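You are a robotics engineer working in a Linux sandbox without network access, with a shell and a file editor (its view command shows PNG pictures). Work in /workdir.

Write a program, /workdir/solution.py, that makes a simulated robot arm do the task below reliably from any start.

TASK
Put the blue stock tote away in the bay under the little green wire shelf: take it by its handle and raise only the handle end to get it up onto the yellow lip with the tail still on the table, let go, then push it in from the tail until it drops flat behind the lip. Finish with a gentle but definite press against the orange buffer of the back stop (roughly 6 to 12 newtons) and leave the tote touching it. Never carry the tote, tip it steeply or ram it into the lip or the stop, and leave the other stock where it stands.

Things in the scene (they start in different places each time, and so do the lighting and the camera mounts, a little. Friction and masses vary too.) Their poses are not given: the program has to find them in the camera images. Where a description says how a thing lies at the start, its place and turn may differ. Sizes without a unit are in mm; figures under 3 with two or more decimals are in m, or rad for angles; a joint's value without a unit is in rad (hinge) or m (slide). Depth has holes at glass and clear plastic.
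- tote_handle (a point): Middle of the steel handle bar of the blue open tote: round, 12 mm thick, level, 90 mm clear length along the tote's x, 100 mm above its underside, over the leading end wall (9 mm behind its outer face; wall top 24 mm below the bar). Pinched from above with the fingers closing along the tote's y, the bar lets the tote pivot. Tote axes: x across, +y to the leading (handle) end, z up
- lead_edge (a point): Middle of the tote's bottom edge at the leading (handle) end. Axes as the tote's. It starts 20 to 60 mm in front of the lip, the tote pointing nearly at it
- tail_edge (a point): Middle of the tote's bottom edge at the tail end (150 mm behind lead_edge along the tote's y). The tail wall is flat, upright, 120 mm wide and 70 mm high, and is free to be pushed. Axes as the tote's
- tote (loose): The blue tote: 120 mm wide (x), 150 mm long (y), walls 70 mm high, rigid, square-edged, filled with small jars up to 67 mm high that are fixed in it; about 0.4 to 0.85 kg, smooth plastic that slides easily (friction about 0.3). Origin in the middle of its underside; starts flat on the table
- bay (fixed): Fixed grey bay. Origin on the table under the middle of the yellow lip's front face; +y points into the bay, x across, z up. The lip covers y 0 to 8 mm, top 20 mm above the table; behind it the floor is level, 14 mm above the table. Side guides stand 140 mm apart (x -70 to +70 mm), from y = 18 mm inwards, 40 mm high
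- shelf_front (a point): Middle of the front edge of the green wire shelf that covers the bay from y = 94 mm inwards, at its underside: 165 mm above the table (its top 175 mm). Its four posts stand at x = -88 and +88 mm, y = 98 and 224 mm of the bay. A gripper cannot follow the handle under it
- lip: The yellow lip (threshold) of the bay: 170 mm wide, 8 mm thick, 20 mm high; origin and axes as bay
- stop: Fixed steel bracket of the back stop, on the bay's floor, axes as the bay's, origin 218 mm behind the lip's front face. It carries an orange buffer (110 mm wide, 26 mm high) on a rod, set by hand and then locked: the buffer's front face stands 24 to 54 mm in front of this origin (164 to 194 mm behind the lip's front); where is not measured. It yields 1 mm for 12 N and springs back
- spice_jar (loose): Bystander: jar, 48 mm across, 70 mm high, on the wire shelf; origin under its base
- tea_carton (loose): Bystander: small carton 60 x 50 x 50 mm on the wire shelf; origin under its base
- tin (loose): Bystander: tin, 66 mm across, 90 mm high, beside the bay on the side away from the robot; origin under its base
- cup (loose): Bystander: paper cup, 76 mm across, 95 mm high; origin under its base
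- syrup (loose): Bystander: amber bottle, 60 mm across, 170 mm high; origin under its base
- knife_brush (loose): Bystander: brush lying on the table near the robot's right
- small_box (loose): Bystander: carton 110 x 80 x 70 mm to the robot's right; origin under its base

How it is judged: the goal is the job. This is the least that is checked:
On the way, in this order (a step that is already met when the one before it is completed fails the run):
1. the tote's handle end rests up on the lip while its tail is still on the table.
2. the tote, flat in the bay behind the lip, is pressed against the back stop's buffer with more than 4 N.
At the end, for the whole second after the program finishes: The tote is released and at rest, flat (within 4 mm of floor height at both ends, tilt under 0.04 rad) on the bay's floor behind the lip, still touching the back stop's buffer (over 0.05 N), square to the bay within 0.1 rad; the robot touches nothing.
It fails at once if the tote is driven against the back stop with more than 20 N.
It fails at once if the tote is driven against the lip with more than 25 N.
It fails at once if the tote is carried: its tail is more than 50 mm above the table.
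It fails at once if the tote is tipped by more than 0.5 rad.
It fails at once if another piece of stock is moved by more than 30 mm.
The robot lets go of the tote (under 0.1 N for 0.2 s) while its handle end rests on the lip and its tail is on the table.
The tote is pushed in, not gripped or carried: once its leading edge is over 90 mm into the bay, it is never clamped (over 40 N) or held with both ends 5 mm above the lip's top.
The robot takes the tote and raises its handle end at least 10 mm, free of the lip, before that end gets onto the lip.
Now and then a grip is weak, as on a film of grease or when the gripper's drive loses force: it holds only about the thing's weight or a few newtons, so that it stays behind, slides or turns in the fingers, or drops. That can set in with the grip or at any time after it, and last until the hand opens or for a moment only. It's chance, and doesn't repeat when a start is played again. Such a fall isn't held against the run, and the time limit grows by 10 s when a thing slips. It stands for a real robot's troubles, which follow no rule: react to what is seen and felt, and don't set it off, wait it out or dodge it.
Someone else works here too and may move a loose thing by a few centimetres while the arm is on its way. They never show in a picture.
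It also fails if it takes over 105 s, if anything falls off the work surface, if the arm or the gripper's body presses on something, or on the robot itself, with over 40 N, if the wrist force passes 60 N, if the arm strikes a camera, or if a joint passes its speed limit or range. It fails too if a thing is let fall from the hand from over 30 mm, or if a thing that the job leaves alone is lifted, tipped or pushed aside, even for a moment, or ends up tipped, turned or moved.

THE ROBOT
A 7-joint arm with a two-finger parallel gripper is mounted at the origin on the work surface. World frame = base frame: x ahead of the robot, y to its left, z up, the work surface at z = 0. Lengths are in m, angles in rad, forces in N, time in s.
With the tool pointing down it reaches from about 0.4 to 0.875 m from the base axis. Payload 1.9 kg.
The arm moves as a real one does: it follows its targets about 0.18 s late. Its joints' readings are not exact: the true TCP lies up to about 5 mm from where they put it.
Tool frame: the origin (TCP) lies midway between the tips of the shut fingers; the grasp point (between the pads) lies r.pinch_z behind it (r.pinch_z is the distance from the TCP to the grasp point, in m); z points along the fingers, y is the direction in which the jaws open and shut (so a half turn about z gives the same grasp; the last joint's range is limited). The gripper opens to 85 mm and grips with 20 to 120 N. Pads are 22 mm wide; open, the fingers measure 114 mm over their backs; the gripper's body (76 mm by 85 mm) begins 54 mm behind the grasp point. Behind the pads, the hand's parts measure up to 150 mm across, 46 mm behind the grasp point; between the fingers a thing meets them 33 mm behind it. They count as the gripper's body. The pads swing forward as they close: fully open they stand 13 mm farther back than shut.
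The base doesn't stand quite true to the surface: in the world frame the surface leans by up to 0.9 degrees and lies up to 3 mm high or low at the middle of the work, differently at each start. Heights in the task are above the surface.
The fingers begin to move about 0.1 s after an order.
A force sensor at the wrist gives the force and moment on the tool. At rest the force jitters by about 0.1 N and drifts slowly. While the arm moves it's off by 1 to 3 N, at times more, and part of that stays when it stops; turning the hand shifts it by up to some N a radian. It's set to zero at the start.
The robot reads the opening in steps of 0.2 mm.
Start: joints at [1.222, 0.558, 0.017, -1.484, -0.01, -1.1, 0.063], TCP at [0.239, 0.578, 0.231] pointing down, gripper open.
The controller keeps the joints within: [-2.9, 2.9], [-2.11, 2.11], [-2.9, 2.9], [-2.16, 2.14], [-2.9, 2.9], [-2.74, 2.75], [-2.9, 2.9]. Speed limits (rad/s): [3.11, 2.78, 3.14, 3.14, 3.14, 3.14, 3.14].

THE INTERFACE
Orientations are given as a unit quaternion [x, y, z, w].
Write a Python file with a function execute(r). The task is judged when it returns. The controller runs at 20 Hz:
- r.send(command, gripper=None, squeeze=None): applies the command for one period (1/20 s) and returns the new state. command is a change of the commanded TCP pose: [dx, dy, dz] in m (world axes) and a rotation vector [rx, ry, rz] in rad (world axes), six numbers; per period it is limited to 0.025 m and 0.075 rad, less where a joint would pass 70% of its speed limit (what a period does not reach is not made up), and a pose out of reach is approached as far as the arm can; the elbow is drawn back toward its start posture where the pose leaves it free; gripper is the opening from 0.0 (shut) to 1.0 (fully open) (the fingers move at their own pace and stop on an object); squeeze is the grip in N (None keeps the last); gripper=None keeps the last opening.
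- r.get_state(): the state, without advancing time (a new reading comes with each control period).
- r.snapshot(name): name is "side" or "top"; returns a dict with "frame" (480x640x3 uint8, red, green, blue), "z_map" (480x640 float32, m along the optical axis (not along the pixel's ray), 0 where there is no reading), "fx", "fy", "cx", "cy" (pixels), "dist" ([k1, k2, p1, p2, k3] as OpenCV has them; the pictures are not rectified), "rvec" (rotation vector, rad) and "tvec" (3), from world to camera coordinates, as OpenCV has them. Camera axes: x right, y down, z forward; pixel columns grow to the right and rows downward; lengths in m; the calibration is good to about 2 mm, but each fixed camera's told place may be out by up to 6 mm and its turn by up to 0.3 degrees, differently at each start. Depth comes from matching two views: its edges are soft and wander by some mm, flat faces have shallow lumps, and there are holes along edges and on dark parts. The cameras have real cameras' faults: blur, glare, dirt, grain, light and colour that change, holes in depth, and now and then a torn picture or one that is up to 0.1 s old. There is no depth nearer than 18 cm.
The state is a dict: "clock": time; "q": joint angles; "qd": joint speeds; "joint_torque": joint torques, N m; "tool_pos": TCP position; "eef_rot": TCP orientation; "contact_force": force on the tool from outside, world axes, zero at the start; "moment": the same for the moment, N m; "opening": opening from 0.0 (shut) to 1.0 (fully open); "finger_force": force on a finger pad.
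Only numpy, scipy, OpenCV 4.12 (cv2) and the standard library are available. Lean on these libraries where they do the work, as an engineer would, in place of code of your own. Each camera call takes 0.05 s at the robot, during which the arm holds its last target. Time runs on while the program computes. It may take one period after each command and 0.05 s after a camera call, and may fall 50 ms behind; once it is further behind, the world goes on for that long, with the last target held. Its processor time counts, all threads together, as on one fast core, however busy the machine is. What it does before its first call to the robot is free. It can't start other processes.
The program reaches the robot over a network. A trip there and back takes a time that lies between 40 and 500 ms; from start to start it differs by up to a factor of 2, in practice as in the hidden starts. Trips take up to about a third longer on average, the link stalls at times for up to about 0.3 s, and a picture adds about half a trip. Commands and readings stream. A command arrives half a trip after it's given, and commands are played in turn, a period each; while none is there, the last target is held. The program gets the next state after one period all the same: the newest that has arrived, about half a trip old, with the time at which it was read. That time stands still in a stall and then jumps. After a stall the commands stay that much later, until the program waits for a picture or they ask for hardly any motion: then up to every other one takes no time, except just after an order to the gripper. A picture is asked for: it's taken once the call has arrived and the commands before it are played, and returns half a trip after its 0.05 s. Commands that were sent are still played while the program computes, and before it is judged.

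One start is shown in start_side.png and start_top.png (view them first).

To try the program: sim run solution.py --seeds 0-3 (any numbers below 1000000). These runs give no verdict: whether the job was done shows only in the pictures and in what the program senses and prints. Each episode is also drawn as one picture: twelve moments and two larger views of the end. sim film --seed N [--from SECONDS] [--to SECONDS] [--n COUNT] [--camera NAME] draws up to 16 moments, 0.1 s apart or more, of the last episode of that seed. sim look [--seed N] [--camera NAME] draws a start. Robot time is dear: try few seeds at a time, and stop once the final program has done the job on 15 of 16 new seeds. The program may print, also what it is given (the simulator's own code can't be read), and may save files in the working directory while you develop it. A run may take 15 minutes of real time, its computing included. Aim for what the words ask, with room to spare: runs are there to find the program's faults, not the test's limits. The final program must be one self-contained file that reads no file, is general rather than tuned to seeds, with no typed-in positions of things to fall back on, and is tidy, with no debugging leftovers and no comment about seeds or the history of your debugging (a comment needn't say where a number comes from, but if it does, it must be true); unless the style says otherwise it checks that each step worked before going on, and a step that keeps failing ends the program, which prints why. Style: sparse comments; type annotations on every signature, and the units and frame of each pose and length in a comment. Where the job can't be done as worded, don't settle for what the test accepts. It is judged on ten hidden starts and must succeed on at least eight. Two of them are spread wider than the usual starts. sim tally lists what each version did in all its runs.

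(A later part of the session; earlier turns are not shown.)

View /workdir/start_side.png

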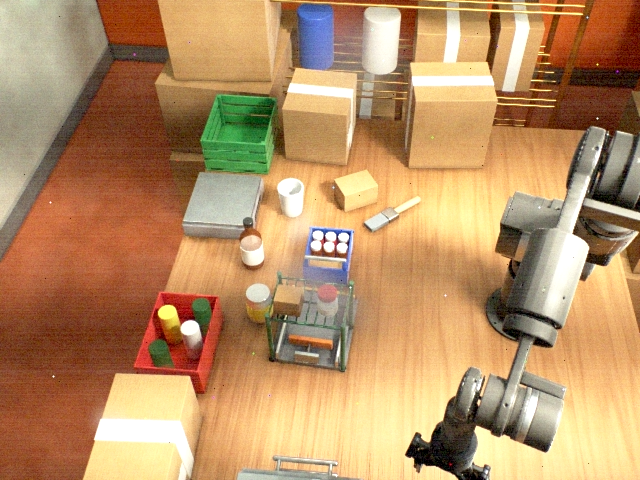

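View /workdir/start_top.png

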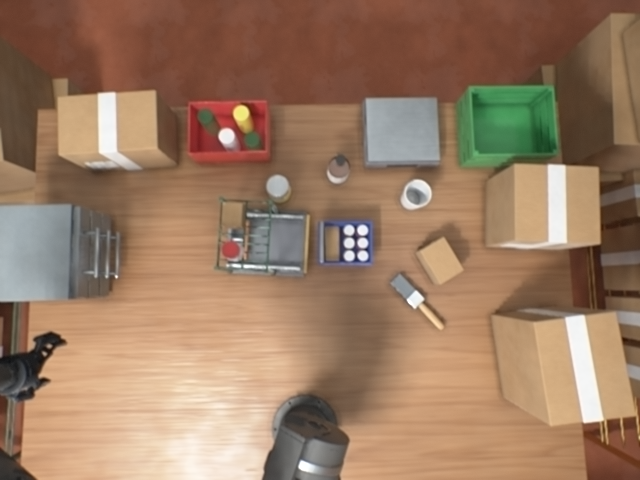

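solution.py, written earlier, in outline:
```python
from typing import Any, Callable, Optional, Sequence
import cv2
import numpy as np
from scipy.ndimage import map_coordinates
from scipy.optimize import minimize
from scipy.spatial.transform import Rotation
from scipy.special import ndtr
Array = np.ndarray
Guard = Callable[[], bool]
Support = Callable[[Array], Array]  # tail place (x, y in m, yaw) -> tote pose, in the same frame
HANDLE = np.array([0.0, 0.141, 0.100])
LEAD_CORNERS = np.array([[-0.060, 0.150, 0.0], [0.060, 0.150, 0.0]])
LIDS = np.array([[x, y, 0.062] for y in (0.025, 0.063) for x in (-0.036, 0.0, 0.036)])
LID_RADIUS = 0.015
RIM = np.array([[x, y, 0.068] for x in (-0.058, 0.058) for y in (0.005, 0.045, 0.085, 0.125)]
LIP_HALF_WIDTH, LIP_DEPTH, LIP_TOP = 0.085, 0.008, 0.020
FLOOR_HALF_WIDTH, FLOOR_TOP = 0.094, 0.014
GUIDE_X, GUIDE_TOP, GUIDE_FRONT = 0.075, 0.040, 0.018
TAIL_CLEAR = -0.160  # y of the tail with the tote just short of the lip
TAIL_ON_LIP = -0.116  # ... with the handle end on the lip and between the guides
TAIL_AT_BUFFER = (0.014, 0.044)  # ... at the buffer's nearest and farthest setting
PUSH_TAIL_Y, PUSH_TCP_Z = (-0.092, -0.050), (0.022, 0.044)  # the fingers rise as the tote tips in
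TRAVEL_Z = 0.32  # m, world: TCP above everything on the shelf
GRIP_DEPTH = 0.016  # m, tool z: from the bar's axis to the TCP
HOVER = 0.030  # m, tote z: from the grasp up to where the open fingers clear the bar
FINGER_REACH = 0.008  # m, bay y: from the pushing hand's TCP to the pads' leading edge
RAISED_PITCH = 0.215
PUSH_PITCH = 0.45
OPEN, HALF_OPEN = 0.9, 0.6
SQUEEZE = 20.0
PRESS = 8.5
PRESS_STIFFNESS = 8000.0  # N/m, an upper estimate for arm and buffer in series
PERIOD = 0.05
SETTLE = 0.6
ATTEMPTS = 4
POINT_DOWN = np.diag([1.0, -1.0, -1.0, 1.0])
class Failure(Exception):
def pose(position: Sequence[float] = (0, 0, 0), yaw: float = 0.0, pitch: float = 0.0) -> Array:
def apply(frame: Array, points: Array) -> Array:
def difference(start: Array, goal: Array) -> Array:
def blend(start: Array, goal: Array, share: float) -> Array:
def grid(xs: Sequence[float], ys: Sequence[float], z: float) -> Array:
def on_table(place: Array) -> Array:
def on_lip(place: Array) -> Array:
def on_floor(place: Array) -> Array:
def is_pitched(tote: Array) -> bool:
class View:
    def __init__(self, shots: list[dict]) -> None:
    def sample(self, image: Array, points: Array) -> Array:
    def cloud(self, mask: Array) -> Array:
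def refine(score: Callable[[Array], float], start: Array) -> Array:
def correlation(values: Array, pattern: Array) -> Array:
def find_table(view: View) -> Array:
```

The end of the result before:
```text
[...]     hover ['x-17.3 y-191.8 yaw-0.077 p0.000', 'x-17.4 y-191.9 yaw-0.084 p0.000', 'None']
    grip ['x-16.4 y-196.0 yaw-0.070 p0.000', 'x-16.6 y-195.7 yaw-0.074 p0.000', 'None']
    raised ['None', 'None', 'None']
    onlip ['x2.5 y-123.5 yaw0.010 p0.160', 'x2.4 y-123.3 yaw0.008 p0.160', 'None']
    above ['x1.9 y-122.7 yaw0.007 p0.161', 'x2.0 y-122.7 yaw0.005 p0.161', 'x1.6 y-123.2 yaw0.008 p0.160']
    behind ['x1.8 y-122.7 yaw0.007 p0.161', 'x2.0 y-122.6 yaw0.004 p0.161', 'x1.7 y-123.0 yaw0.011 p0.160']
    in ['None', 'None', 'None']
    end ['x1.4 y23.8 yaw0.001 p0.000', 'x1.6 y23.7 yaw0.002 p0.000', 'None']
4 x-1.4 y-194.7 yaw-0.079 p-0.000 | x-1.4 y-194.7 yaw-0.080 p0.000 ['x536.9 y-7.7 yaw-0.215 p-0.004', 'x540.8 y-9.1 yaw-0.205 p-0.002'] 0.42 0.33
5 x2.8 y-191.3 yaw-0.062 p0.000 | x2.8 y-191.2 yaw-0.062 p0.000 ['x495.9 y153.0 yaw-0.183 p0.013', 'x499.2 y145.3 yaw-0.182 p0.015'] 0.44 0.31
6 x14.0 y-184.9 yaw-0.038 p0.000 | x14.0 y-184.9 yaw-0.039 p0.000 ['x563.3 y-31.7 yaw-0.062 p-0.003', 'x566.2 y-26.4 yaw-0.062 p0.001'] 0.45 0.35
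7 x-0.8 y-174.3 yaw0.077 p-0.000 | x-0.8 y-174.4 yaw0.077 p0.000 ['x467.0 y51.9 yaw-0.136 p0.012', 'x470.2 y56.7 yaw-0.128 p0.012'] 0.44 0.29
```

```bash
cd /workdir; cat solution.py dbg_tail.py > dbg.py; sim run dbg.py --seeds 0-2
```

```text
seed 0: ran (68.82 s, 0.92 s of it while the program computed)
  peaks (forces smoothed over 0.04 s; joint_speed as a share of its limit): {'wrist_N': 12.6, 'joint_speed': 0.36}
  printed:
      8.4 find_tote   x14.0 y-173.5 yaw0.053 p0.000
     12.8 find_tote   x13.8 y-172.3 yaw0.048 p0.000
     12.8 take_handle x13.8 y-172.3 yaw0.048 p0.000 Fy -5.4 -0.5 Fz -0.6 2.1 end [ 0.8 -3.3  1.1] op0.131 ff20.7
     14.4 guide       x13.8 y-172.3 yaw0.048 p0.213 True Fy -3.3 0.1 Fz -4.2 2.9 end [ 2.5 -0.7 -2. ] op0.131 ff20.5
     15.6 guide       x0.0 y-172.3 yaw-0.000 p0.213 True Fy -2.1 0.2 Fz -3.3 -1.3 end [ 3.3 -1.4 -1.6] op0.131 ff20.8
     19.3 guide       x0.0 y-116.0 yaw-0.000 p0.213 True Fy -2.7 -1.0 Fz -3.5 -1.6 end [ 1.5 -2.4 -3.3] op0.131 ff20.3
     21.4 guide       x0.0 y-116.0 yaw-0.000 p0.178 True Fy -2.5 0.8 Fz -3.4 0.7 end [ 0.7 -0.5 -1. ] op0.131 ff20.4
     23.5 let_go      None Fy -2.2 -0.4 Fz -3.0 0.4 end [ 1.9 -0.5  0. ] op0.601 ff0.0
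     26.9 find_tote   x0.5 y-116.6 yaw0.003 p0.169
     32.7 touch_tail  0.0088 Fy -0.7 0.6 Fz 0.3 1.8 end [-0.1 -0.3  1.3] op0.601 ff0.2
     58.6 push_in     2.4010 Fy -5.1 0.2 Fz -1.0 3.2 end [-2.1 -5.1  0.6] op0.601 ff2.6
     61.9 press       9.6549 Fy -12.2 -6.8 Fz -1.1 2.1 end [ -3.2 -12.    2.1] op0.601 ff6.1
     66.5 withdraw    None Fy -12.1 0.5 Fz 0.6 2.2 end [-0.3  0.   0.8] op0.601 ff0.0
     67.3 find_tote   x-0.2 y35.3 yaw-0.002 p0.000
    Tote stowed (seen); buffer pressed with 9.7 N.
    data/r430928.pkl ['top', 'side'] bay x511.0 y23.6 yaw-0.244 p0.009 corr -0.0012 start x14.0 y-173.3 yaw0.053 p0.000
seed 1: ran (69.93 s, 0.81 s of it while the program computed)
  peaks (forces smoothed over 0.04 s; joint_speed as a share of its limit): {'wrist_N': 11.53, 'joint_speed': 0.31}
  printed:
      7.5 find_tote   x-6.8 y-193.7 yaw-0.023 p0.000
     11.4 find_tote   x-7.3 y-189.4 yaw-0.032 p0.000
     11.5 take_handle x-7.3 y-189.4 yaw-0.032 p0.000 Fy -5.2 0.6 Fz -0.8 3.2 end [-2.  -2.8  3.2] op0.131 ff20.8
     13.0 guide       x-7.3 y-189.4 yaw-0.032 p0.213 True Fy -3.3 1.5 Fz -4.1 7.0 end [-1.7 -1.3 -3.8] op0.131 ff20.3
     13.9 guide       x0.0 y-189.4 yaw0.000 p0.213 True Fy -0.8 1.5 Fz -4.7 -1.7 end [-2.6  0.2 -2.2] op0.131 ff20.9
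     18.6 guide       x0.0 y-116.0 yaw-0.000 p0.213 True Fy -1.7 0.2 Fz -4.1 -2.3 end [-0.8 -1.2 -3.8] op0.131 ff20.1
     20.7 guide       x0.0 y-116.0 yaw-0.000 p0.178 True Fy -1.6 2.4 Fz -3.8 0.4 end [-1.2  1.6  0.1] op0.131 ff20.4
     22.6 let_go      None Fy -0.5 1.3 Fz -1.4 0.2 end [-0.5  0.  -0.2] op0.601 ff0.0
     25.7 find_tote   x0.9 y-116.1 yaw0.014 p0.170
     30.9 touch_tail  0.0091 Fy -2.4 0.7 Fz -1.2 0.7 end [ 0.5 -2.4  0.7] op0.601 ff1.2
     58.3 push_in     2.2437 Fy -4.5 0.0 Fz -2.3 2.4 end [ 0.1 -4.5  2.4] op0.601 ff2.4
     62.4 press       9.0007 Fy -11.4 -4.8 Fz 0.4 4.1 end [ -1.3 -11.2   1.2] op0.601 ff5.6
     68.0 withdraw    None Fy -11.5 0.7 Fz -2.5 1.5 end [0.8 0.1 0. ] op0.601 ff0.0
     68.5 find_tote   x0.8 y38.7 yaw-0.001 p0.000
    Tote stowed (seen); buffer pressed with 9.0 N.
    data/r215371.pkl ['top', 'side'] bay x527.6 y11.3 yaw0.225 p0.004 corr -0.0043 start x-6.6 y-193.6 yaw-0.018 p-0.000
seed 2: ran (66.41 s, 0.79 s of it while the program computed)
  peaks (forces smoothed over 0.04 s; joint_speed as a share of its limit): {'wrist_N': 11.83, 'joint_speed': 0.36}
  printed:
      7.6 find_tote   x-6.3 y-180.9 yaw-0.113 p0.000
     11.8 find_tote   x-5.2 y-175.8 yaw-0.117 p0.000
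     11.9 take_handle x-5.2 y-175.8 yaw-0.117 p0.000 Fy -6.2 0.6 Fz -1.0 4.5 end [1.7 0.6 2. ] op0.131 ff20.7
     13.4 guide       x-5.2 y-175.8 yaw-0.117 p0.213 True Fy -1.7 1.8 Fz -4.5 3.1 end [-0.2 -1.4 -3.8] op0.131 ff20.3
     14.5 guide       x0.0 y-175.8 yaw0.000 p0.213 True Fy -1.4 0.7 Fz -3.7 -2.0 end [-1.6  0.7 -2.2] op0.131 ff20.7
     18.5 guide       x0.0 y-116.0 yaw-0.000 p0.213 True Fy -2.0 0.1 Fz -4.1 -1.9 end [-0.4 -1.4 -3.3] op0.131 ff20.2
     20.5 guide       x0.0 y-116.0 yaw-0.000 p0.178 True Fy -1.7 0.9 Fz -3.8 -1.0 end [-0.8 -0.6 -2.3] op0.131 ff20.2
     22.5 let_go      None Fy -1.5 0.8 Fz -3.4 0.5 end [-0.4 -0.7 -0.1] op0.601 ff0.0
     25.7 find_tote   x-0.3 y-117.2 yaw0.006 p0.168
     31.0 touch_tail  0.0083 Fy -3.1 0.5 Fz -0.6 1.1 end [-0.4 -3.1  1.1] op0.601 ff1.4
     54.8 push_in     2.3619 Fy -4.6 -0.0 Fz -2.5 1.8 end [-1.2 -4.6 -0. ] op0.601 ff2.3
     59.6 press       8.1337 Fy -10.8 -4.9 Fz -2.1 4.4 end [ -2.  -10.5   4.4] op0.601 ff5.2
     64.4 withdraw    None Fy -10.4 0.6 Fz -1.0 4.5 end [ 0.  -0.1 -0.1] op0.601 ff0.0
     65.0 find_tote   x-0.8 y31.6 yaw-0.000 p0.000
    Tote stowed (seen); buffer pressed with 8.1 N.
    data/r554175.pkl ['top', 'side'] bay x551.9 y137.6 yaw-0.198 p0.014 corr -0.0049 start x-6.3 y-180.7 yaw-0.113 p0.000
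seed 0 drawn, picture: /workdir/pics/film_12_0.png
seed 1 drawn, picture: /workdir/pics/film_12_1.png
seed 2 drawn, picture: /workdir/pics/film_12_2.png
3 run
```

```bash
cd /workdir; cat > lg.py <<'E'
import pickle,numpy as np,sys
from solution import apply
np.set_printoptions(suppress=True,linewidth=200)
LOG,IM,bay,_=pickle.load(open(f'data/r{sys.argv[1]}.pkl','rb'));B=np.linalg.inv(bay)
a,b,k=map(float,sys.argv[2:5])
for t,g,s in [l for l in LOG if a<l[2]['clock']<b][::int(k)]:
    print(t,round(s['clock'],2),(apply(B,g)*1e3).round(2),(apply(B,s['tool_pos'])*1e3).round(2),(s['contact_force']@bay[:3,:3]).round(1),(s['moment']@bay[:3,:3]).round(2),round(s['opening'],3),round(s['finger_force'],2))
E
python3 lg.py 430928 63 65.8 2; echo; python3 lg.py 215371 64.3 67.2 2; echo;python3 lg.py 554175 61.5 63.6 2; echo; python3 lg.py 215371 9.5 22 5
```

View /workdir/pics/film_12_1.png

```text
withdraw 63.01 [-0.   26.56 44.  ] [ 0.34 27.94 43.75] [ -3.2 -12.    2.1] [-2.17  0.52  0.34] 0.601 6.07
withdraw 63.12 [-0.   26.36 44.  ] [ 0.34 27.93 43.75] [ -3.2 -12.1   2.1] [-2.16  0.5   0.34] 0.601 6.07
withdraw 63.23 [-0.   26.16 44.  ] [ 0.34 27.93 43.75] [ -3.2 -11.9   2.1] [-2.17  0.51  0.33] 0.601 6.07
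withdraw 63.32 [-0.   25.96 44.  ] [ 0.34 27.93 43.75] [ -3.1 -12.    2.2] [-2.17  0.51  0.33] 0.601 6.07
withdraw 63.42 [-0.   25.76 44.  ] [ 0.34 27.94 43.75] [ -3.2 -11.9   2.2] [-2.17  0.51  0.35] 0.601 6.07
withdraw 63.52 [-0.   25.56 44.  ] [ 0.34 27.94 43.75] [ -3.2 -12.    2.2] [-2.17  0.51  0.34] 0.601 6.07
withdraw 63.62 [-0.   25.36 44.  ] [ 0.34 27.94 43.75] [ -3.1 -12.    2.2] [-2.18  0.5   0.33] 0.601 6.07
withdraw 63.71 [-0.   25.16 44.  ] [ 0.34 27.94 43.75] [ -3.1 -12.    2.1] [-2.16  0.49  0.32] 0.601 6.06
withdraw 63.8 [-0.   24.96 44.  ] [ 0.34 27.94 43.75] [ -3.1 -12.    2.1] [-2.17  0.49  0.31] 0.601 6.06
withdraw 63.92 [-0.   24.76 44.  ] [ 0.34 27.94 43.75] [ -3.  -12.    2.2] [-2.16  0.49  0.29] 0.601 6.04
withdraw 64.0 [-0.   24.56 44.  ] [ 0.34 27.93 43.75] [ -3.1 -12.    2.2] [-2.16  0.48  0.29] 0.601 6.05
withdraw 64.12 [-0.   24.36 44.  ] [ 0.34 27.93 43.75] [ -2.9 -11.9   2.2] [-2.16  0.48  0.26] 0.601 6.04
withdraw 64.22 [-0.   24.16 44.  ] [ 0.35 27.94 43.75] [ -2.8 -11.9   2.1] [-2.16  0.46  0.25] 0.601 6.03
withdraw 64.33 [-0.   23.96 44.  ] [ 0.34 27.94 43.75] [ -2.9 -12.    2.2] [-2.16  0.46  0.23] 0.601 6.03
withdraw 64.4 [-0.   23.76 44.  ] [ 0.35 27.93 43.75] [ -2.7 -11.8   2.1] [-2.15  0.45  0.22] 0.601 5.98
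withdraw 64.52 [-0.   23.56 44.  ] [ 0.35 27.94 43.75] [ -2.6 -11.8   2.1] [-2.16  0.45  0.22] 0.601 5.98
withdraw 64.62 [-0.   23.36 44.  ] [ 0.35 27.94 43.75] [ -2.5 -12.    2. ] [-2.16  0.44  0.2 ] 0.601 5.98
withdraw 64.72 [-0.   23.16 44.  ] [ 0.35 27.94 43.75] [ -2.6 -11.9   2. ] [-2.15  0.44  0.21] 0.601 5.98
withdraw 64.83 [-0.   22.96 44.  ] [ 0.39 27.82 43.76] [-2.9 -8.1  1.5] [-1.59  0.49  0.23] 0.601 4.08
withdraw 64.89 [-0.   22.76 44.  ] [ 0.44 27.69 43.76] [-2.9 -6.9  1.3] [-1.39  0.48  0.23] 0.601 3.47
withdraw 65.02 [-0.   22.56 44.  ] [ 0.49 27.56 43.77] [-2.8 -5.8  1.1] [-1.23  0.47  0.25] 0.601 2.91
withdraw 65.1 [-0.   22.36 44.  ] [ 0.53 27.47 43.77] [-2.8 -5.1  0.9] [-1.14  0.47  0.22] 0.601 2.57
withdraw 65.21 [-0.   22.16 44.  ] [ 0.59 27.34 43.78] [-2.4 -4.2  0.8] [-0.99  0.39  0.19] 0.601 2.11
withdraw 65.32 [-0.   21.96 44.  ] [ 0.82 26.82 43.8 ] [-0.5 -0.9  1.1] [-0.45  0.09  0.03] 0.601 0.5
withdraw 65.42 [-0.   21.64 44.11] [ 0.72 25.81 43.93] [-0.1  0.   0.8] [-0.27  0.01  0.01] 0.601 0.0
withdraw 65.52 [-0.   19.99 44.93] [ 0.85 24.62 44.01] [-0.   0.1  1.3] [-0.28  0.01  0.  ] 0.601 0.0
withdraw 65.57 [-0.   17.01 46.42] [ 0.91 24.13 44.04] [-0.3  0.   1.2] [-0.29  0.01  0.01] 0.601 0.0
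withdraw 65.57 [-0.   13.   48.43] [ 0.91 24.13 44.04] [-0.3  0.   1.2] [-0.29  0.01  0.01] 0.601 0.0

withdraw 64.34 [-0.   27.86 44.  ] [ 0.17 30.21 43.94] [ -1.2 -11.3   1.3] [-2.02  0.24  0.05] 0.601 5.64
withdraw 64.43 [-0.   27.66 44.  ] [ 0.18 30.21 43.94] [ -1.2 -11.3   1.3] [-2.03  0.24  0.05] 0.601 5.64
withdraw 64.54 [-0.   27.46 44.  ] [ 0.18 30.21 43.94] [ -1.1 -11.3   1.4] [-2.03  0.25  0.05] 0.601 5.64
withdraw 64.64 [-0.   27.26 44.  ] [ 0.18 30.21 43.94] [ -1.  -11.3   1.3] [-2.03  0.24  0.06] 0.601 5.64
withdraw 64.74 [-0.   27.06 44.  ] [ 0.17 30.21 43.94] [ -1.1 -11.3   1.5] [-2.03  0.24  0.05] 0.601 5.64
withdraw 64.84 [-0.   26.86 44.  ] [ 0.18 30.21 43.94] [ -1.1 -11.2   1.3] [-2.03  0.24  0.05] 0.601 5.64
withdraw 64.92 [-0.   26.66 44.  ] [ 0.17 30.21 43.94] [ -1.1 -11.3   1.3] [-2.03  0.25  0.04] 0.601 5.64
withdraw 65.04 [-0.   26.46 44.  ] [ 0.18 30.21 43.94] [ -1.1 -11.3   1.4] [-2.03  0.25  0.04] 0.601 5.64
withdraw 65.14 [-0.   26.26 44.  ] [ 0.18 30.21 43.93] [ -1.1 -11.3   1.2] [-2.03  0.24  0.02] 0.601 5.66
withdraw 65.24 [-0.   26.06 44.  ] [ 0.18 30.21 43.94] [ -1.  -11.3   1.2] [-2.02  0.24  0.03] 0.601 5.65
withdraw 65.34 [-0.   25.86 44.  ] [ 0.18 30.21 43.94] [ -1.  -11.2   1.4] [-2.03  0.23  0.02] 0.601 5.65
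withdraw 65.44 [-0.   25.66 44.  ] [ 0.18 30.2  43.94] [ -1.1 -11.3   1.3] [-2.03  0.23  0.02] 0.601 5.65
withdraw 65.53 [-0.   25.46 44.  ] [ 0.18 30.2  43.93] [ -0.9 -11.2   1.2] [-2.05  0.22 -0.  ] 0.601 5.67
withdraw 65.62 [-0.   25.26 44.  ] [ 0.18 30.21 43.94] [ -1.  -11.3   1.2] [-2.04  0.23  0.  ] 0.601 5.67
withdraw 65.73 [-0.   25.06 44.  ] [ 0.18 30.2  43.94] [ -0.9 -11.2   1.3] [-2.04  0.23  0.01] 0.601 5.67
withdraw 65.84 [-0.   24.86 44.  ] [ 0.18 30.2  43.94] [ -1.  -11.3   1.2] [-2.04  0.21 -0.02] 0.601 5.68
withdraw 65.94 [-0.   24.66 44.  ] [ 0.18 30.2  43.94] [ -0.8 -11.3   1.3] [-2.04  0.21 -0.02] 0.601 5.68
withdraw 66.04 [-0.   24.46 44.  ] [ 0.17 30.16 43.94] [-0.6 -9.4  0.9] [-1.75  0.16 -0.04] 0.601 4.7
withdraw 66.14 [-0.   24.26 44.  ] [ 0.   30.04 43.98] [ 0.5 -7.2 -0.3] [-1.52 -0.01 -0.12] 0.601 3.67
withdraw 66.23 [-0.   24.06 44.  ] [-0.08 29.96 44.  ] [ 0.5 -6.6 -0.8] [-1.45  0.   -0.15] 0.601 3.33
withdraw 66.33 [-0.   23.86 44.  ] [-0.17 29.9  44.02] [ 0.8 -6.1 -1.1] [-1.41 -0.02 -0.15] 0.601 3.09
withdraw 66.44 [-0.   23.66 44.  ] [-0.26 29.84 44.04] [ 0.8 -5.6 -1.3] [-1.33 -0.03 -0.16] 0.601 2.83
withdraw 66.53 [-0.   23.46 44.  ] [-0.35 29.78 44.06] [ 0.9 -5.3 -1.4] [-1.29 -0.04 -0.18] 0.601 2.62
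withdraw 66.64 [-0.   23.26 44.  ] [-0.45 29.71 44.09] [ 1.  -4.7 -1.8] [-1.23 -0.03 -0.18] 0.601 2.4
withdraw 66.74 [-0.   23.06 44.  ] [-0.96 29.53 44.24] [ 1.7 -3.5 -1.7] [-1.1  -0.15 -0.22] 0.601 1.98
withdraw 66.84 [-0.   22.86 44.  ] [-2.05 29.13 44.54] [ 0.6 -0.6 -0.4] [-0.44 -0.05 -0.07] 0.601 0.38
withdraw 66.94 [-0.   22.54 44.11] [-0.9  27.53 45.22] [ 0.7 -0.3 -0.1] [-0.31 -0.02  0.  ] 0.601 0.0
withdraw 67.04 [-0.   20.9  44.93] [ 0.28 26.   45.43] [ 0.4 -0.1  0.2] [-0.3  -0.   -0.01] 0.601 0.0
withdraw 67.14 [-0.   17.91 46.42] [ 0.47 25.2  44.91] [0.5 0.2 0.1] [-0.31 -0.01 -0.01] 0.601 0.0

withdraw 61.55 [ 0.   23.09 44.  ] [ 0.12 25.21 44.78] [-1.8 -9.6  4.1] [-1.5   0.28  0.09] 0.601 4.85
withdraw 61.62 [ 0.   22.89 44.  ] [ 0.12 25.21 44.78] [-1.8 -9.7  4. ] [-1.53  0.28  0.09] 0.601 4.84
withdraw 61.75 [ 0.   22.69 44.  ] [ 0.12 25.2  44.78] [-1.7 -9.7  3.8] [-1.53  0.26  0.08] 0.601 4.84
withdraw 61.84 [ 0.   22.49 44.  ] [ 0.12 25.2  44.78] [-1.6 -9.6  3.8] [-1.55  0.25  0.04] 0.601 4.85
withdraw 61.94 [ 0.   22.29 44.  ] [ 0.12 25.2  44.78] [-1.6 -9.7  3.7] [-1.55  0.23  0.04] 0.601 4.84
withdraw 62.03 [ 0.   22.09 44.  ] [ 0.12 25.2  44.77] [-1.5 -9.7  3.5] [-1.56  0.22  0.02] 0.601 4.83
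withdraw 62.12 [ 0.   21.89 44.  ] [ 0.12 25.2  44.78] [-1.4 -9.7  3.5] [-1.57  0.21  0.03] 0.601 4.84
withdraw 62.24 [ 0.   21.69 44.  ] [ 0.12 25.2  44.77] [-1.3 -9.5  3.3] [-1.59  0.19 -0.01] 0.601 4.84
withdraw 62.34 [ 0.   21.49 44.  ] [ 0.13 25.17 44.78] [-1.4 -8.7  2.8] [-1.51  0.23  0.01] 0.601 4.47
withdraw 62.43 [ 0.   21.29 44.  ] [ 0.19 25.13 44.79] [-2.1 -7.4  1.4] [-1.4   0.33  0.08] 0.601 3.78
withdraw 62.54 [ 0.   21.09 44.  ] [ 0.24 25.1  44.82] [-2.7 -6.6  0.7] [-1.33  0.45  0.14] 0.601 3.32
withdraw 62.65 [ 0.   20.89 44.  ] [ 0.3  25.06 44.84] [-2.6 -6.1  0.3] [-1.27  0.41  0.12] 0.601 3.03
withdraw 62.73 [ 0.   20.69 44.  ] [ 0.35 25.   44.84] [-2.2 -5.6 -0.1] [-1.23  0.39  0.12] 0.601 2.79
withdraw 62.84 [ 0.   20.49 44.  ] [ 0.43 24.91 44.86] [-2.1 -5.1 -0.4] [-1.16  0.36  0.12] 0.601 2.54
withdraw 62.94 [ 0.   20.29 44.  ] [ 0.49 24.81 44.86] [-2.  -4.5 -0.7] [-1.12  0.34  0.11] 0.601 2.32
withdraw 63.05 [ 0.   20.09 44.  ] [ 0.58 24.68 44.88] [-1.9 -3.8 -1. ] [-1.05  0.35  0.12] 0.601 2.05
withdraw 63.08 [ 0.   19.89 44.  ] [ 0.66 24.59 44.89] [-1.7 -3.5 -1. ] [-1.01  0.3   0.1 ] 0.601 1.82
withdraw 63.25 [ 0.   19.69 44.  ] [ 1.63 23.34 45.08] [-0.1  0.1  0. ] [-0.29 -0.02  0.01] 0.601 0.0
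withdraw 63.33 [ 0.   18.84 44.43] [ 2.15 22.34 45.1 ] [ 0.1  0.2 -0.2] [-0.3  0.  -0. ] 0.601 0.0
withdraw 63.44 [ 0.   16.49 45.6 ] [ 2.68 21.32 45.11] [ 0.1 -0.2  0. ] [-0.3   0.01 -0.  ] 0.601 0.0
withdraw 63.53 [ 0.   12.95 47.37] [ 2.9  20.79 45.13] [ 0.6 -0.  -0.1] [-0.32 -0.02  0.  ] 0.601 0.0

take_handle 9.52 [ -3.46 -48.44  84.  ] [ -3.68 -48.23  82.96] [-0.9  0.1  0.1] [-0.01 -0.01  0.  ] 0.901 0.0
take_handle 9.76 [ -3.46 -48.44  84.  ] [ -3.88 -48.19  82.45] [-0.9  0.2  0.2] [-0.02 -0.01 -0.01] 0.547 0.0
take_handle 10.02 [ -3.46 -48.44  84.  ] [ -3.41 -48.28  83.62] [-1.   0.2 -0.1] [-0.02 -0.01  0.  ] 0.267 0.0
take_handle 10.27 [ -3.46 -48.44  84.  ] [ -3.28 -48.53  84.09] [-2.1 -3.4  3. ] [-0.57  0.21 -0.05] 0.131 20.78
take_handle 10.52 [ -3.46 -48.44  84.  ] [ -3.28 -48.43  84.11] [-0.6 -1.9  1. ] [-0.33 -0.06 -0.05] 0.131 20.62
take_handle 10.77 [ -3.46 -48.44  84.  ] [ -3.28 -48.43  84.1 ] [-1.5 -2.   2.2] [-0.34  0.11 -0.06] 0.131 20.71
guide 11.61 [ -3.48 -48.91  84.8 ] [ -3.27 -48.4   84.09] [-2.1 -3.2  3.3] [-0.56  0.19 -0.06] 0.131 20.82
guide 11.86 [ -3.56 -51.44  88.96] [ -2.66 -48.47  84.17] [-1.9  1.5 -2.5] [ 0.2   0.14 -0.1 ] 0.131 20.46
guide 12.1 [ -3.69 -55.59  95.24] [ -7.93 -50.11  85.68] [ 0.2  0.3 -4.1] [-0.14 -0.2   0.17] 0.131 20.45
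guide 12.37 [ -3.84 -60.56 102.03] [ -5.19 -54.8   93.56] [-1.9  0.  -3.4] [-0.15  0.13 -0.07] 0.131 20.36
guide 12.61 [ -3.99 -65.3  107.89] [ -4.26 -59.64 100.47] [-2.1  0.4 -3. ] [-0.22  0.21 -0.12] 0.131 20.58
guide 12.87 [ -4.09 -68.51 111.57] [ -3.86 -64.8  107.08] [-1.7 -0.6 -3.9] [-0.43  0.2  -0.11] 0.131 20.56
guide 13.12 [ -3.99 -69.11 112.26] [ -3.35 -68.47 112.43] [-1.4 -0.6 -4.3] [-0.54  0.13 -0.05] 0.131 20.26
guide 13.36 [ -2.94 -68.95 112.3 ] [ -3.19 -69.26 114.16] [-1.2 -0.8 -4.4] [-0.54  0.12 -0.05] 0.131 20.23
guide 13.61 [ -1.52 -68.75 112.35] [ -2.81 -68.24 112.82] [-2.   0.8 -2. ] [-0.23  0.23 -0.07] 0.131 20.63
guide 13.87 [ -0.65 -68.63 112.38] [ -1.6  -68.72 112.42] [-2.3  0.3 -2.3] [-0.43  0.27 -0.11] 0.131 20.86
guide 14.12 [ -0.62 -68.24 112.38] [ -0.58 -68.72 112.34] [-2.3 -0.2 -2.6] [-0.53  0.26 -0.11] 0.131 20.88
guide 14.37 [ -0.62 -66.73 112.38] [ -0.36 -68.58 112.39] [-2.  -0.8 -3.2] [-0.67  0.16 -0.1 ] 0.131 20.66
guide 14.62 [ -0.62 -64.2  112.39] [ -0.2  -68.23 112.41] [-1.7 -0.9 -3.5] [-0.71  0.15 -0.06] 0.131 20.5
guide 14.86 [ -0.62 -60.8  112.39] [  0.09 -67.58 112.45] [-1.5 -1.4 -3.4] [-0.79  0.1  -0.05] 0.131 20.37
guide 15.12 [ -0.62 -56.64 112.4 ] [  0.74 -62.73 111.78] [-1.1 -1.5 -3.8] [-0.79 -0.01 -0.02] 0.131 20.17
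guide 15.37 [ -0.62 -51.88 112.41] [  0.05 -57.02 112.31] [-0.7 -1.6 -3.6] [-0.75  0.01 -0.02] 0.131 20.17
guide 15.62 [ -0.62 -46.63 112.42] [ -0.31 -52.61 112.49] [-1.  -1.4 -3.9] [-0.75 -0.01 -0.  ] 0.131 20.15
guide 15.87 [ -0.62 -41.04 112.43] [ -0.45 -47.99 112.48] [-1.2 -1.6 -3.8] [-0.78  0.02 -0.02] 0.131 20.17
guide 16.1 [ -0.62 -35.23 112.44] [ -0.33 -42.67 112.49] [-1.1 -1.6 -3.7] [-0.79  0.01 -0.01] 0.131 20.17
guide 16.37 [ -0.62 -29.35 112.45] [ -0.38 -36.63 112.51] [-1.  -1.4 -3.6] [-0.79 -0.   -0.01] 0.131 20.18
guide 16.62 [ -0.62 -23.51 112.46] [ -0.39 -30.78 112.51] [-0.7 -1.3 -3.5] [-0.79  0.01 -0.03] 0.131 20.19
guide 16.86 [ -0.62 -17.87 112.47] [ -0.42 -25.09 112.5 ] [-0.7 -1.2 -4. ] [-0.76 -0.   -0.01] 0.131 20.14
guide 17.12 [ -0.62 -12.54 112.48] [ -0.41 -19.23 112.53] [-0.9 -1.3 -3.8] [-0.8   0.   -0.02] 0.131 20.14
guide 17.36 [ -0.62  -7.67 112.49] [ -0.4  -13.99 112.54] [-0.8 -1.6 -4.1] [-0.79 -0.   -0.02] 0.131 20.15
guide 17.62 [ -0.62  -3.38 112.5 ] [ -0.4   -8.82 112.56] [-1.  -1.2 -3.8] [-0.8  -0.   -0.01] 0.131 20.15
guide 17.86 [ -0.62   0.18 112.51] [ -0.4   -4.51 112.56] [-0.4 -1.3 -3.3] [-0.81  0.   -0.  ] 0.131 20.16
guide 18.12 [ -0.62   2.89 112.51] [ -0.4   -0.6  112.57] [-0.8 -1.7 -3.8] [-0.81  0.02 -0.01] 0.131 20.11
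guide 18.37 [ -0.62   4.62 112.52] [ -0.4    2.43 112.56] [-0.8 -1.4 -3.7] [-0.77  0.01 -0.  ] 0.131 20.11
guide 18.62 [ -0.62   5.22 112.52] [ -0.32   4.61 112.58] [-0.8 -1.2 -3.8] [-0.79  0.02 -0.02] 0.131 20.12
guide 18.87 [ -0.62   5.42 112.35] [ -0.18   5.93 112.58] [-1.  -1.5 -3.6] [-0.8   0.04 -0.03] 0.131 20.14
guide 19.1 [ -0.62   5.92 111.89] [  0.03   6.48 112.59] [-1.1 -1.4 -3.7] [-0.79  0.06 -0.03] 0.131 20.16
guide 19.36 [ -0.62   6.64 111.23] [  0.43   7.07 112.59] [-1.2 -1.3 -3.7] [-0.76  0.09 -0.05] 0.131 20.2
guide 19.62 [ -0.62   7.47 110.48] [ -0.01   7.89 112.18] [-0.7  0.5 -1.7] [-0.41 -0.04 -0.02] 0.131 20.22
guide 19.86 [ -0.62   8.3  109.7 ] [  0.16   7.87 112.14] [-1.5  1.4 -0.6] [-0.17  0.12  0.01] 0.131 20.29
guide 20.11 [ -0.62   9.04 109.01] [ -0.21   8.46 110.79] [-0.8  2.1 -0.3] [-0.08 -0.02  0.01] 0.131 20.34
guide 20.36 [ -0.62   9.58 108.49] [ -0.47   9.24 109.23] [-0.9  2.2 -0.1] [-0.08 -0.01  0.02] 0.131 20.38
guide 20.62 [ -0.62   9.84 108.24] [ -0.41   9.83 108.64] [-1.2  1.7  0.1] [-0.12  0.04  0.04] 0.131 20.38
run 20.87 [ -0.62   9.85 108.23] [ -0.53   9.78 108.32] [-0.7  1.6 -0.3] [-0.09 -0.04  0.01] 0.131 20.39
let_go 21.1 [ -0.62   9.85 108.23] [ -0.58   9.78 108.25] [-0.6  1.  -1.1] [-0.27 -0.03  0.01] 0.131 20.34
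let_go 21.37 [ -0.62   9.85 108.23] [ -0.58   9.86 108.21] [-0.8 -0.2 -0.3] [-0.21 -0.   -0.01] 0.263 0.0
let_go 21.62 [ -0.62   9.85 108.23] [ -0.62   9.74 108.22] [-1.1 -0.  -0.2] [-0.2   0.01 -0.01] 0.523 0.0
let_go 21.86 [ -0.62   6.98 117.21] [ -0.64   9.9  108.26] [-1.   0.1 -0.1] [-0.2  -0.01 -0.01] 0.601 0.0
```

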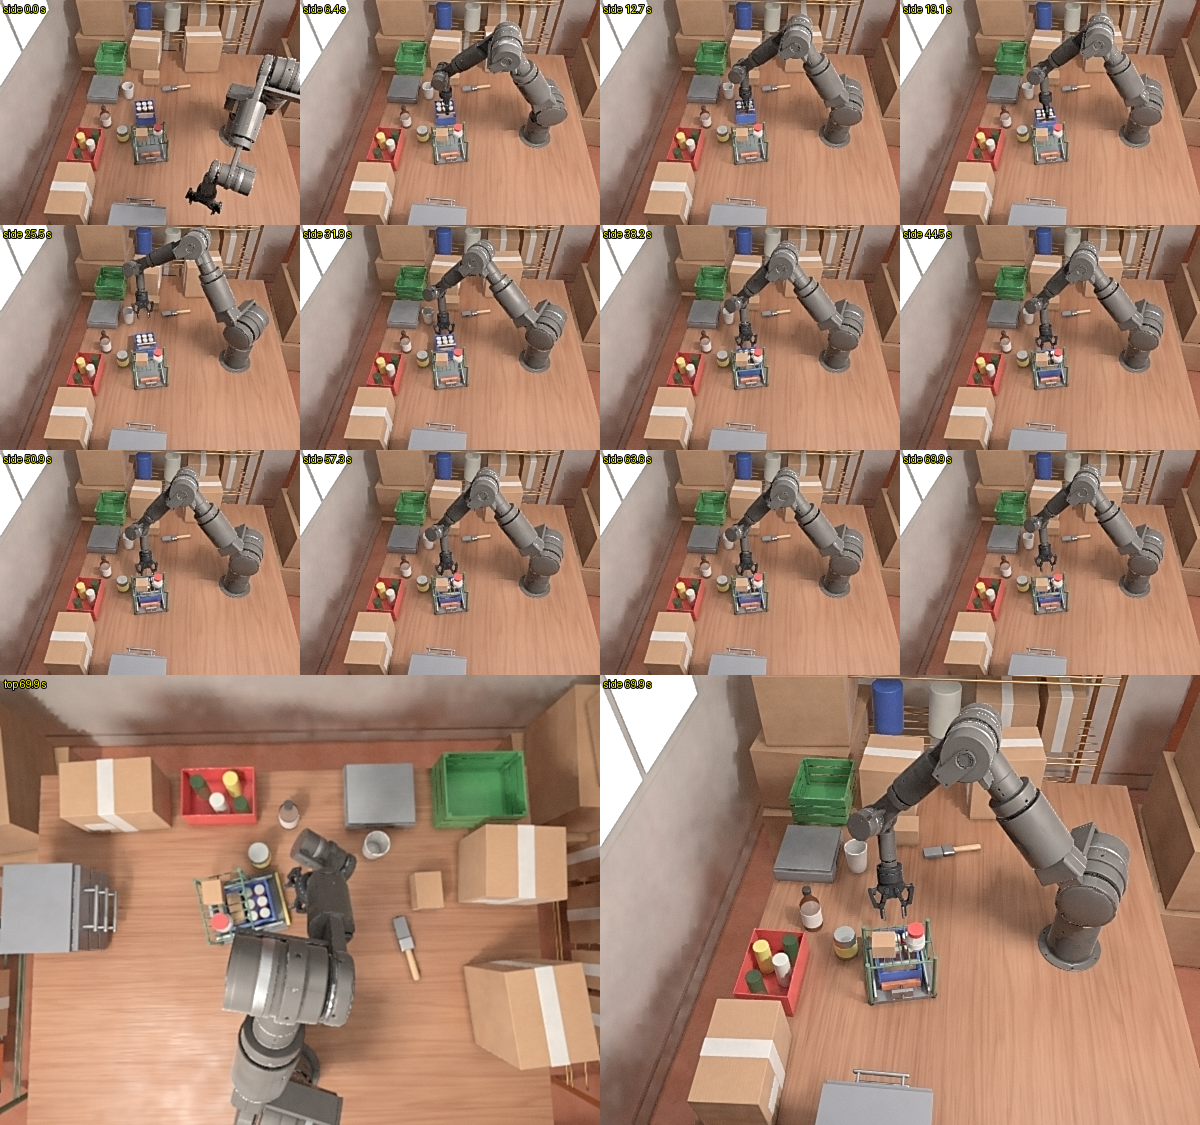

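```bash
cd /workdir; cat solution.py dbg_tail.py - > dbg2.py <<'E'
def after(R):
    j=R.job;a=j.arm;R.tag='probe'
    p=[l for l in R.log if l[0]=='press'][-1][1]
    g=a.target.copy();g[:3,3]=p-.015*j.bay[:3,1];a.move(g,.04)
    g=g.copy();g[:3,3]=p-.0028*j.bay[:3,1];a.move(g,.01)
    for i in range(140):
        j.nudge(.00002)
        if a.state['finger_force']>0 and i%2==0: print(round(a.state['clock'],2),(j.in_bay(pose(a.state['tool_pos']))[:3,3]*1e3).round(2),(a.state['contact_force']@j.bay[:3,:3]).round(1),round(2*a.state['finger_force'],1))
        if j.resistance()>7:break
E
sim run dbg2.py --seeds 5-6
```

```text
seed 5: ran (60.52 s, 0.79 s of it while the program computed)
  peaks (forces smoothed over 0.04 s; joint_speed as a share of its limit): {'wrist_N': 12.31, 'joint_speed': 0.38}
  printed:
      7.7 find_tote   x2.7 y-191.3 yaw-0.061 p0.000
     11.8 find_tote   x2.3 y-196.1 yaw-0.072 p0.000
     11.8 take_handle x2.3 y-196.1 yaw-0.072 p0.000 Fy -0.8 3.4 Fz -0.9 5.3 end [0.4 2.2 5.3] op0.131 ff20.8
     13.4 guide       x2.3 y-196.1 yaw-0.072 p0.213 True Fy -1.3 2.2 Fz -4.4 5.3 end [ 0.3 -0.6 -2.6] op0.131 ff20.1
     14.5 guide       x0.0 y-196.1 yaw0.000 p0.213 True Fy -0.9 0.8 Fz -2.5 -1.1 end [ 1.7 -0.2 -1.5] op0.131 ff20.2
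     19.6 guide       x0.0 y-116.0 yaw0.000 p0.213 True Fy -2.1 -0.1 Fz -3.7 -1.2 end [ 1.1 -1.7 -3.1] op0.131 ff20.0
     21.6 guide       x0.0 y-116.0 yaw0.000 p0.178 True Fy -1.9 0.9 Fz -3.2 0.3 end [ 0.8 -1.3 -2.5] op0.131 ff20.0
     23.6 let_go      None Fy -1.9 -0.1 Fz -3.3 0.4 end [-0.  -1.1 -0. ] op0.601 ff0.0
     26.9 find_tote   x0.4 y-117.2 yaw0.017 p0.168
     32.0 touch_tail  0.0089 Fy -3.3 -0.2 Fz -0.3 1.0 end [-0.6 -3.3  0. ] op0.601 ff1.2
     44.9 push_in     2.9006 Fy -5.1 -0.7 Fz -2.0 1.2 end [-1.4 -5.1 -0. ] op0.601 ff2.1
     49.0 press       8.9138 Fy -11.9 -5.8 Fz 0.2 6.0 end [ -1.5 -11.8   5.8] op0.601 ff5.4
     53.2 withdraw    None Fy -11.9 -0.5 Fz -0.5 6.0 end [-0.1 -1.   0.3] op0.601 ff0.0
     53.9 find_tote   x0.4 y16.1 yaw0.003 p0.000
    Tote stowed (seen); buffer pressed with 8.9 N.
    56.68 [ 0.12  7.39 44.05] [-0.1 -1.1  0.4] 0.0
    56.79 [ 0.13  7.43 44.05] [-0.1 -1.2  0.4] 0.1
    56.89 [ 0.12  7.46 44.05] [-0.1 -1.3  0.4] 0.2
    56.98 [ 0.13  7.49 44.04] [-0.  -1.5  0.5] 0.4
    57.1 [ 0.13  7.53 44.04] [-0.2 -1.7  0.3] 0.7
    57.19 [ 0.13  7.56 44.03] [-0.2 -1.9  0.3] 0.9
    57.29 [ 0.13  7.59 44.03] [-0.2 -2.2  0.5] 1.2
    57.4 [ 0.14  7.62 44.03] [-0.3 -2.7  0.6] 1.6
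    57.5 [ 0.13  7.64 44.03] [-0.2 -3.   0.6] 2.0
    57.58 [ 0.14  7.66 44.03] [-0.4 -3.4  0.6] 2.3
    57.7 [ 0.14  7.69 44.02] [-0.4 -3.8  0.8] 2.8
    57.8 [ 0.14  7.72 44.02] [-0.4 -4.3  0.9] 3.3
    57.89 [ 0.14  7.74 44.02] [-0.5 -4.4  1. ] 3.5
    57.99 [ 0.15  7.8  44.02] [-0.4 -4.8  0.9] 3.8
    58.08 [ 0.15  7.84 44.02] [-0.5 -5.1  0.8] 4.0
    58.2 [ 0.15  7.89 44.03] [-0.4 -5.3  0.9] 4.3
    58.3 [ 0.14  7.93 44.02] [-0.4 -5.6  0.8] 4.6
    58.39 [ 0.14  7.97 44.03] [-0.4 -5.8  0.8] 4.8
    58.5 [ 0.13  8.01 44.03] [-0.4 -6.   0.8] 5.1
    58.58 [ 0.13  8.04 44.03] [-0.3 -6.2  0.8] 5.3
    58.68 [ 0.13  8.06 44.03] [-0.3 -6.4  1. ] 5.5
    58.8 [ 0.12  8.09 44.03] [-0.4 -6.7  0.9] 5.7
    58.88 [ 0.12  8.11 44.03] [-0.4 -6.9  1. ] 5.9
    58.98 [ 0.11  8.13 44.02] [-0.4 -7.   1. ] 6.0
    data/r366610.pkl ['top', 'side'] bay x498.0 y153.9 yaw-0.177 p0.014 corr 0.0047 start x2.6 y-191.1 yaw-0.062 p-0.000
seed 6: ran (64.72 s, 0.91 s of it while the program computed)
  peaks (forces smoothed over 0.04 s; joint_speed as a share of its limit): {'wrist_N': 10.88, 'joint_speed': 0.32}
  printed:
      8.1 find_tote   x13.6 y-185.2 yaw-0.046 p0.000
     12.2 find_tote   x13.9 y-186.8 yaw-0.042 p0.000
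     12.2 take_handle x13.9 y-186.8 yaw-0.042 p0.000 Fy -1.4 1.4 Fz -0.7 1.2 end [ 0.5  1.1 -0.7] op0.129 ff20.6
     13.9 guide       x13.9 y-186.8 yaw-0.042 p0.213 True Fy -1.8 1.1 Fz -4.4 -0.7 end [-0.  -1.8 -3.5] op0.129 ff20.5
     15.2 guide       x0.0 y-186.8 yaw0.000 p0.213 True Fy -1.6 -0.1 Fz -4.1 -1.8 end [ 2.2 -0.4 -2. ] op0.129 ff20.8
     19.8 guide       x0.0 y-116.0 yaw0.000 p0.213 True Fy -2.4 -0.3 Fz -4.1 -1.8 end [ 0.5 -1.9 -3.4] op0.129 ff20.3
     21.9 guide       x0.0 y-116.0 yaw0.000 p0.178 True Fy -2.0 2.2 Fz -3.5 0.6 end [ 1.2  1.1 -0.1] op0.129 ff20.5
     23.8 let_go      None Fy -1.1 1.1 Fz -1.1 0.6 end [ 0.4 -0.5  0.3] op0.601 ff0.0
     27.0 find_tote   x0.6 y-117.3 yaw0.007 p0.168
     32.4 touch_tail  0.0080 Fy -3.0 0.8 Fz -0.1 1.6 end [-0.9 -3.   1.6] op0.601 ff1.5
     46.6 push_in     1.8360 Fy -4.1 0.4 Fz -1.3 2.6 end [ 0.1 -4.1  2.6] op0.601 ff2.1
     51.7 press       7.4807 Fy -9.4 -3.8 Fz 1.5 5.2 end [-2.1 -9.3  5. ] op0.601 ff4.8
     56.6 withdraw    None Fy -9.4 1.3 Fz 0.3 5.1 end [-0.3  0.5  0.6] op0.601 ff0.0
     57.2 find_tote   x-0.7 y18.7 yaw-0.002 p0.000
    Tote stowed (seen); buffer pressed with 7.5 N.
    59.77 [-0.05 10.06 43.59] [-0.4  0.2  0.5] 0.0
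    59.88 [ 0.11 10.07 43.93] [-0.2  0.1  0.4] 0.0
    59.98 [ 0.14 10.09 43.99] [-0.1  0.3  0.3] 0.1
    60.08 [ 0.13 10.12 43.98] [-0.2  0.   0.5] 0.3
    60.17 [ 0.14 10.16 43.99] [-0.1 -0.1  0.4] 0.5
    60.27 [ 0.15 10.19 44.01] [-0.3 -0.5  0.2] 0.7
    60.38 [ 0.15 10.22 44.01] [-0.3 -0.7  0.1] 1.0
    60.48 [ 0.16 10.24 44.02] [-0.5 -1.  -0. ] 1.3
    60.58 [ 0.16 10.27 44.02] [-0.5 -1.3 -0. ] 1.6
    60.67 [ 0.17 10.3  44.02] [-0.5 -1.7 -0.3] 2.0
    60.77 [ 0.17 10.33 44.02] [-0.6 -2.  -0.3] 2.3
    60.85 [ 0.18 10.36 44.02] [-0.6 -2.3 -0.1] 2.6
    60.98 [ 0.18 10.39 44.02] [-0.8 -2.9 -0.3] 3.2
    61.08 [ 0.19 10.42 44.02] [-0.7 -3.3 -0.4] 3.5
    61.17 [ 0.2  10.47 44.03] [-0.7 -3.5 -0.5] 3.9
    61.27 [ 0.22 10.52 44.03] [-0.7 -3.8 -0.7] 4.2
    61.35 [ 0.23 10.56 44.03] [-0.8 -4.1 -0.6] 4.4
    61.48 [ 0.25 10.61 44.04] [-0.7 -4.4 -0.8] 4.8
    61.58 [ 0.26 10.65 44.04] [-0.6 -4.8 -0.8] 5.1
    61.67 [ 0.27 10.68 44.04] [-0.7 -4.9 -0.9] 5.3
    61.77 [ 0.28 10.69 44.04] [-0.6 -5.1 -0.8] 5.4
    61.87 [ 0.29 10.71 44.03] [-0.7 -5.2 -0.8] 5.5
    61.95 [ 0.29 10.72 44.03] [-0.8 -5.3 -0.8] 5.6
    62.08 [ 0.31 10.74 44.03] [-0.7 -5.4 -0.9] 5.8
    62.17 [ 0.31 10.76 44.03] [-0.6 -5.6 -0.9] 5.9
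    62.27 [ 0.32 10.77 44.03] [-0.6 -5.7 -0.8] 6.1
    62.38 [ 0.32 10.79 44.03] [-0.7 -5.9 -0.8] 6.3
    62.48 [ 0.32 10.81 44.04] [-0.8 -6.1 -0.9] 6.4
    62.58 [ 0.33 10.83 44.04] [-0.6 -6.2 -0.9] 6.5
    62.67 [ 0.33 10.85 44.04] [-0.6 -6.3 -1.1] 6.7
    62.77 [ 0.33 10.86 44.05] [-0.4 -6.5 -1.1] 6.8
    62.87 [ 0.33 10.88 44.05] [-0.6 -6.6 -1.2] 6.9
    62.96 [ 0.33 10.9  44.05] [-0.3 -6.7 -1.1] 7.1
    63.08 [ 0.33 10.92 44.05] [-0.4 -6.8 -1.2] 7.2
    63.15 [ 0.34 10.93 44.06] [-0.4 -6.9 -1.3] 7.3
    63.27 [ 0.33 10.96 44.06] [-0.4 -7.1 -1.3] 7.5
    data/r559881.pkl ['top', 'side'] bay x565.0 y-27.6 yaw-0.062 p-0.001 corr 0.0016 start x13.8 y-184.8 yaw-0.038 p0.000
seed 5 drawn, picture: /workdir/pics/film_14_5.png
seed 6 drawn, picture: /workdir/pics/film_14_6.png
2 run
```

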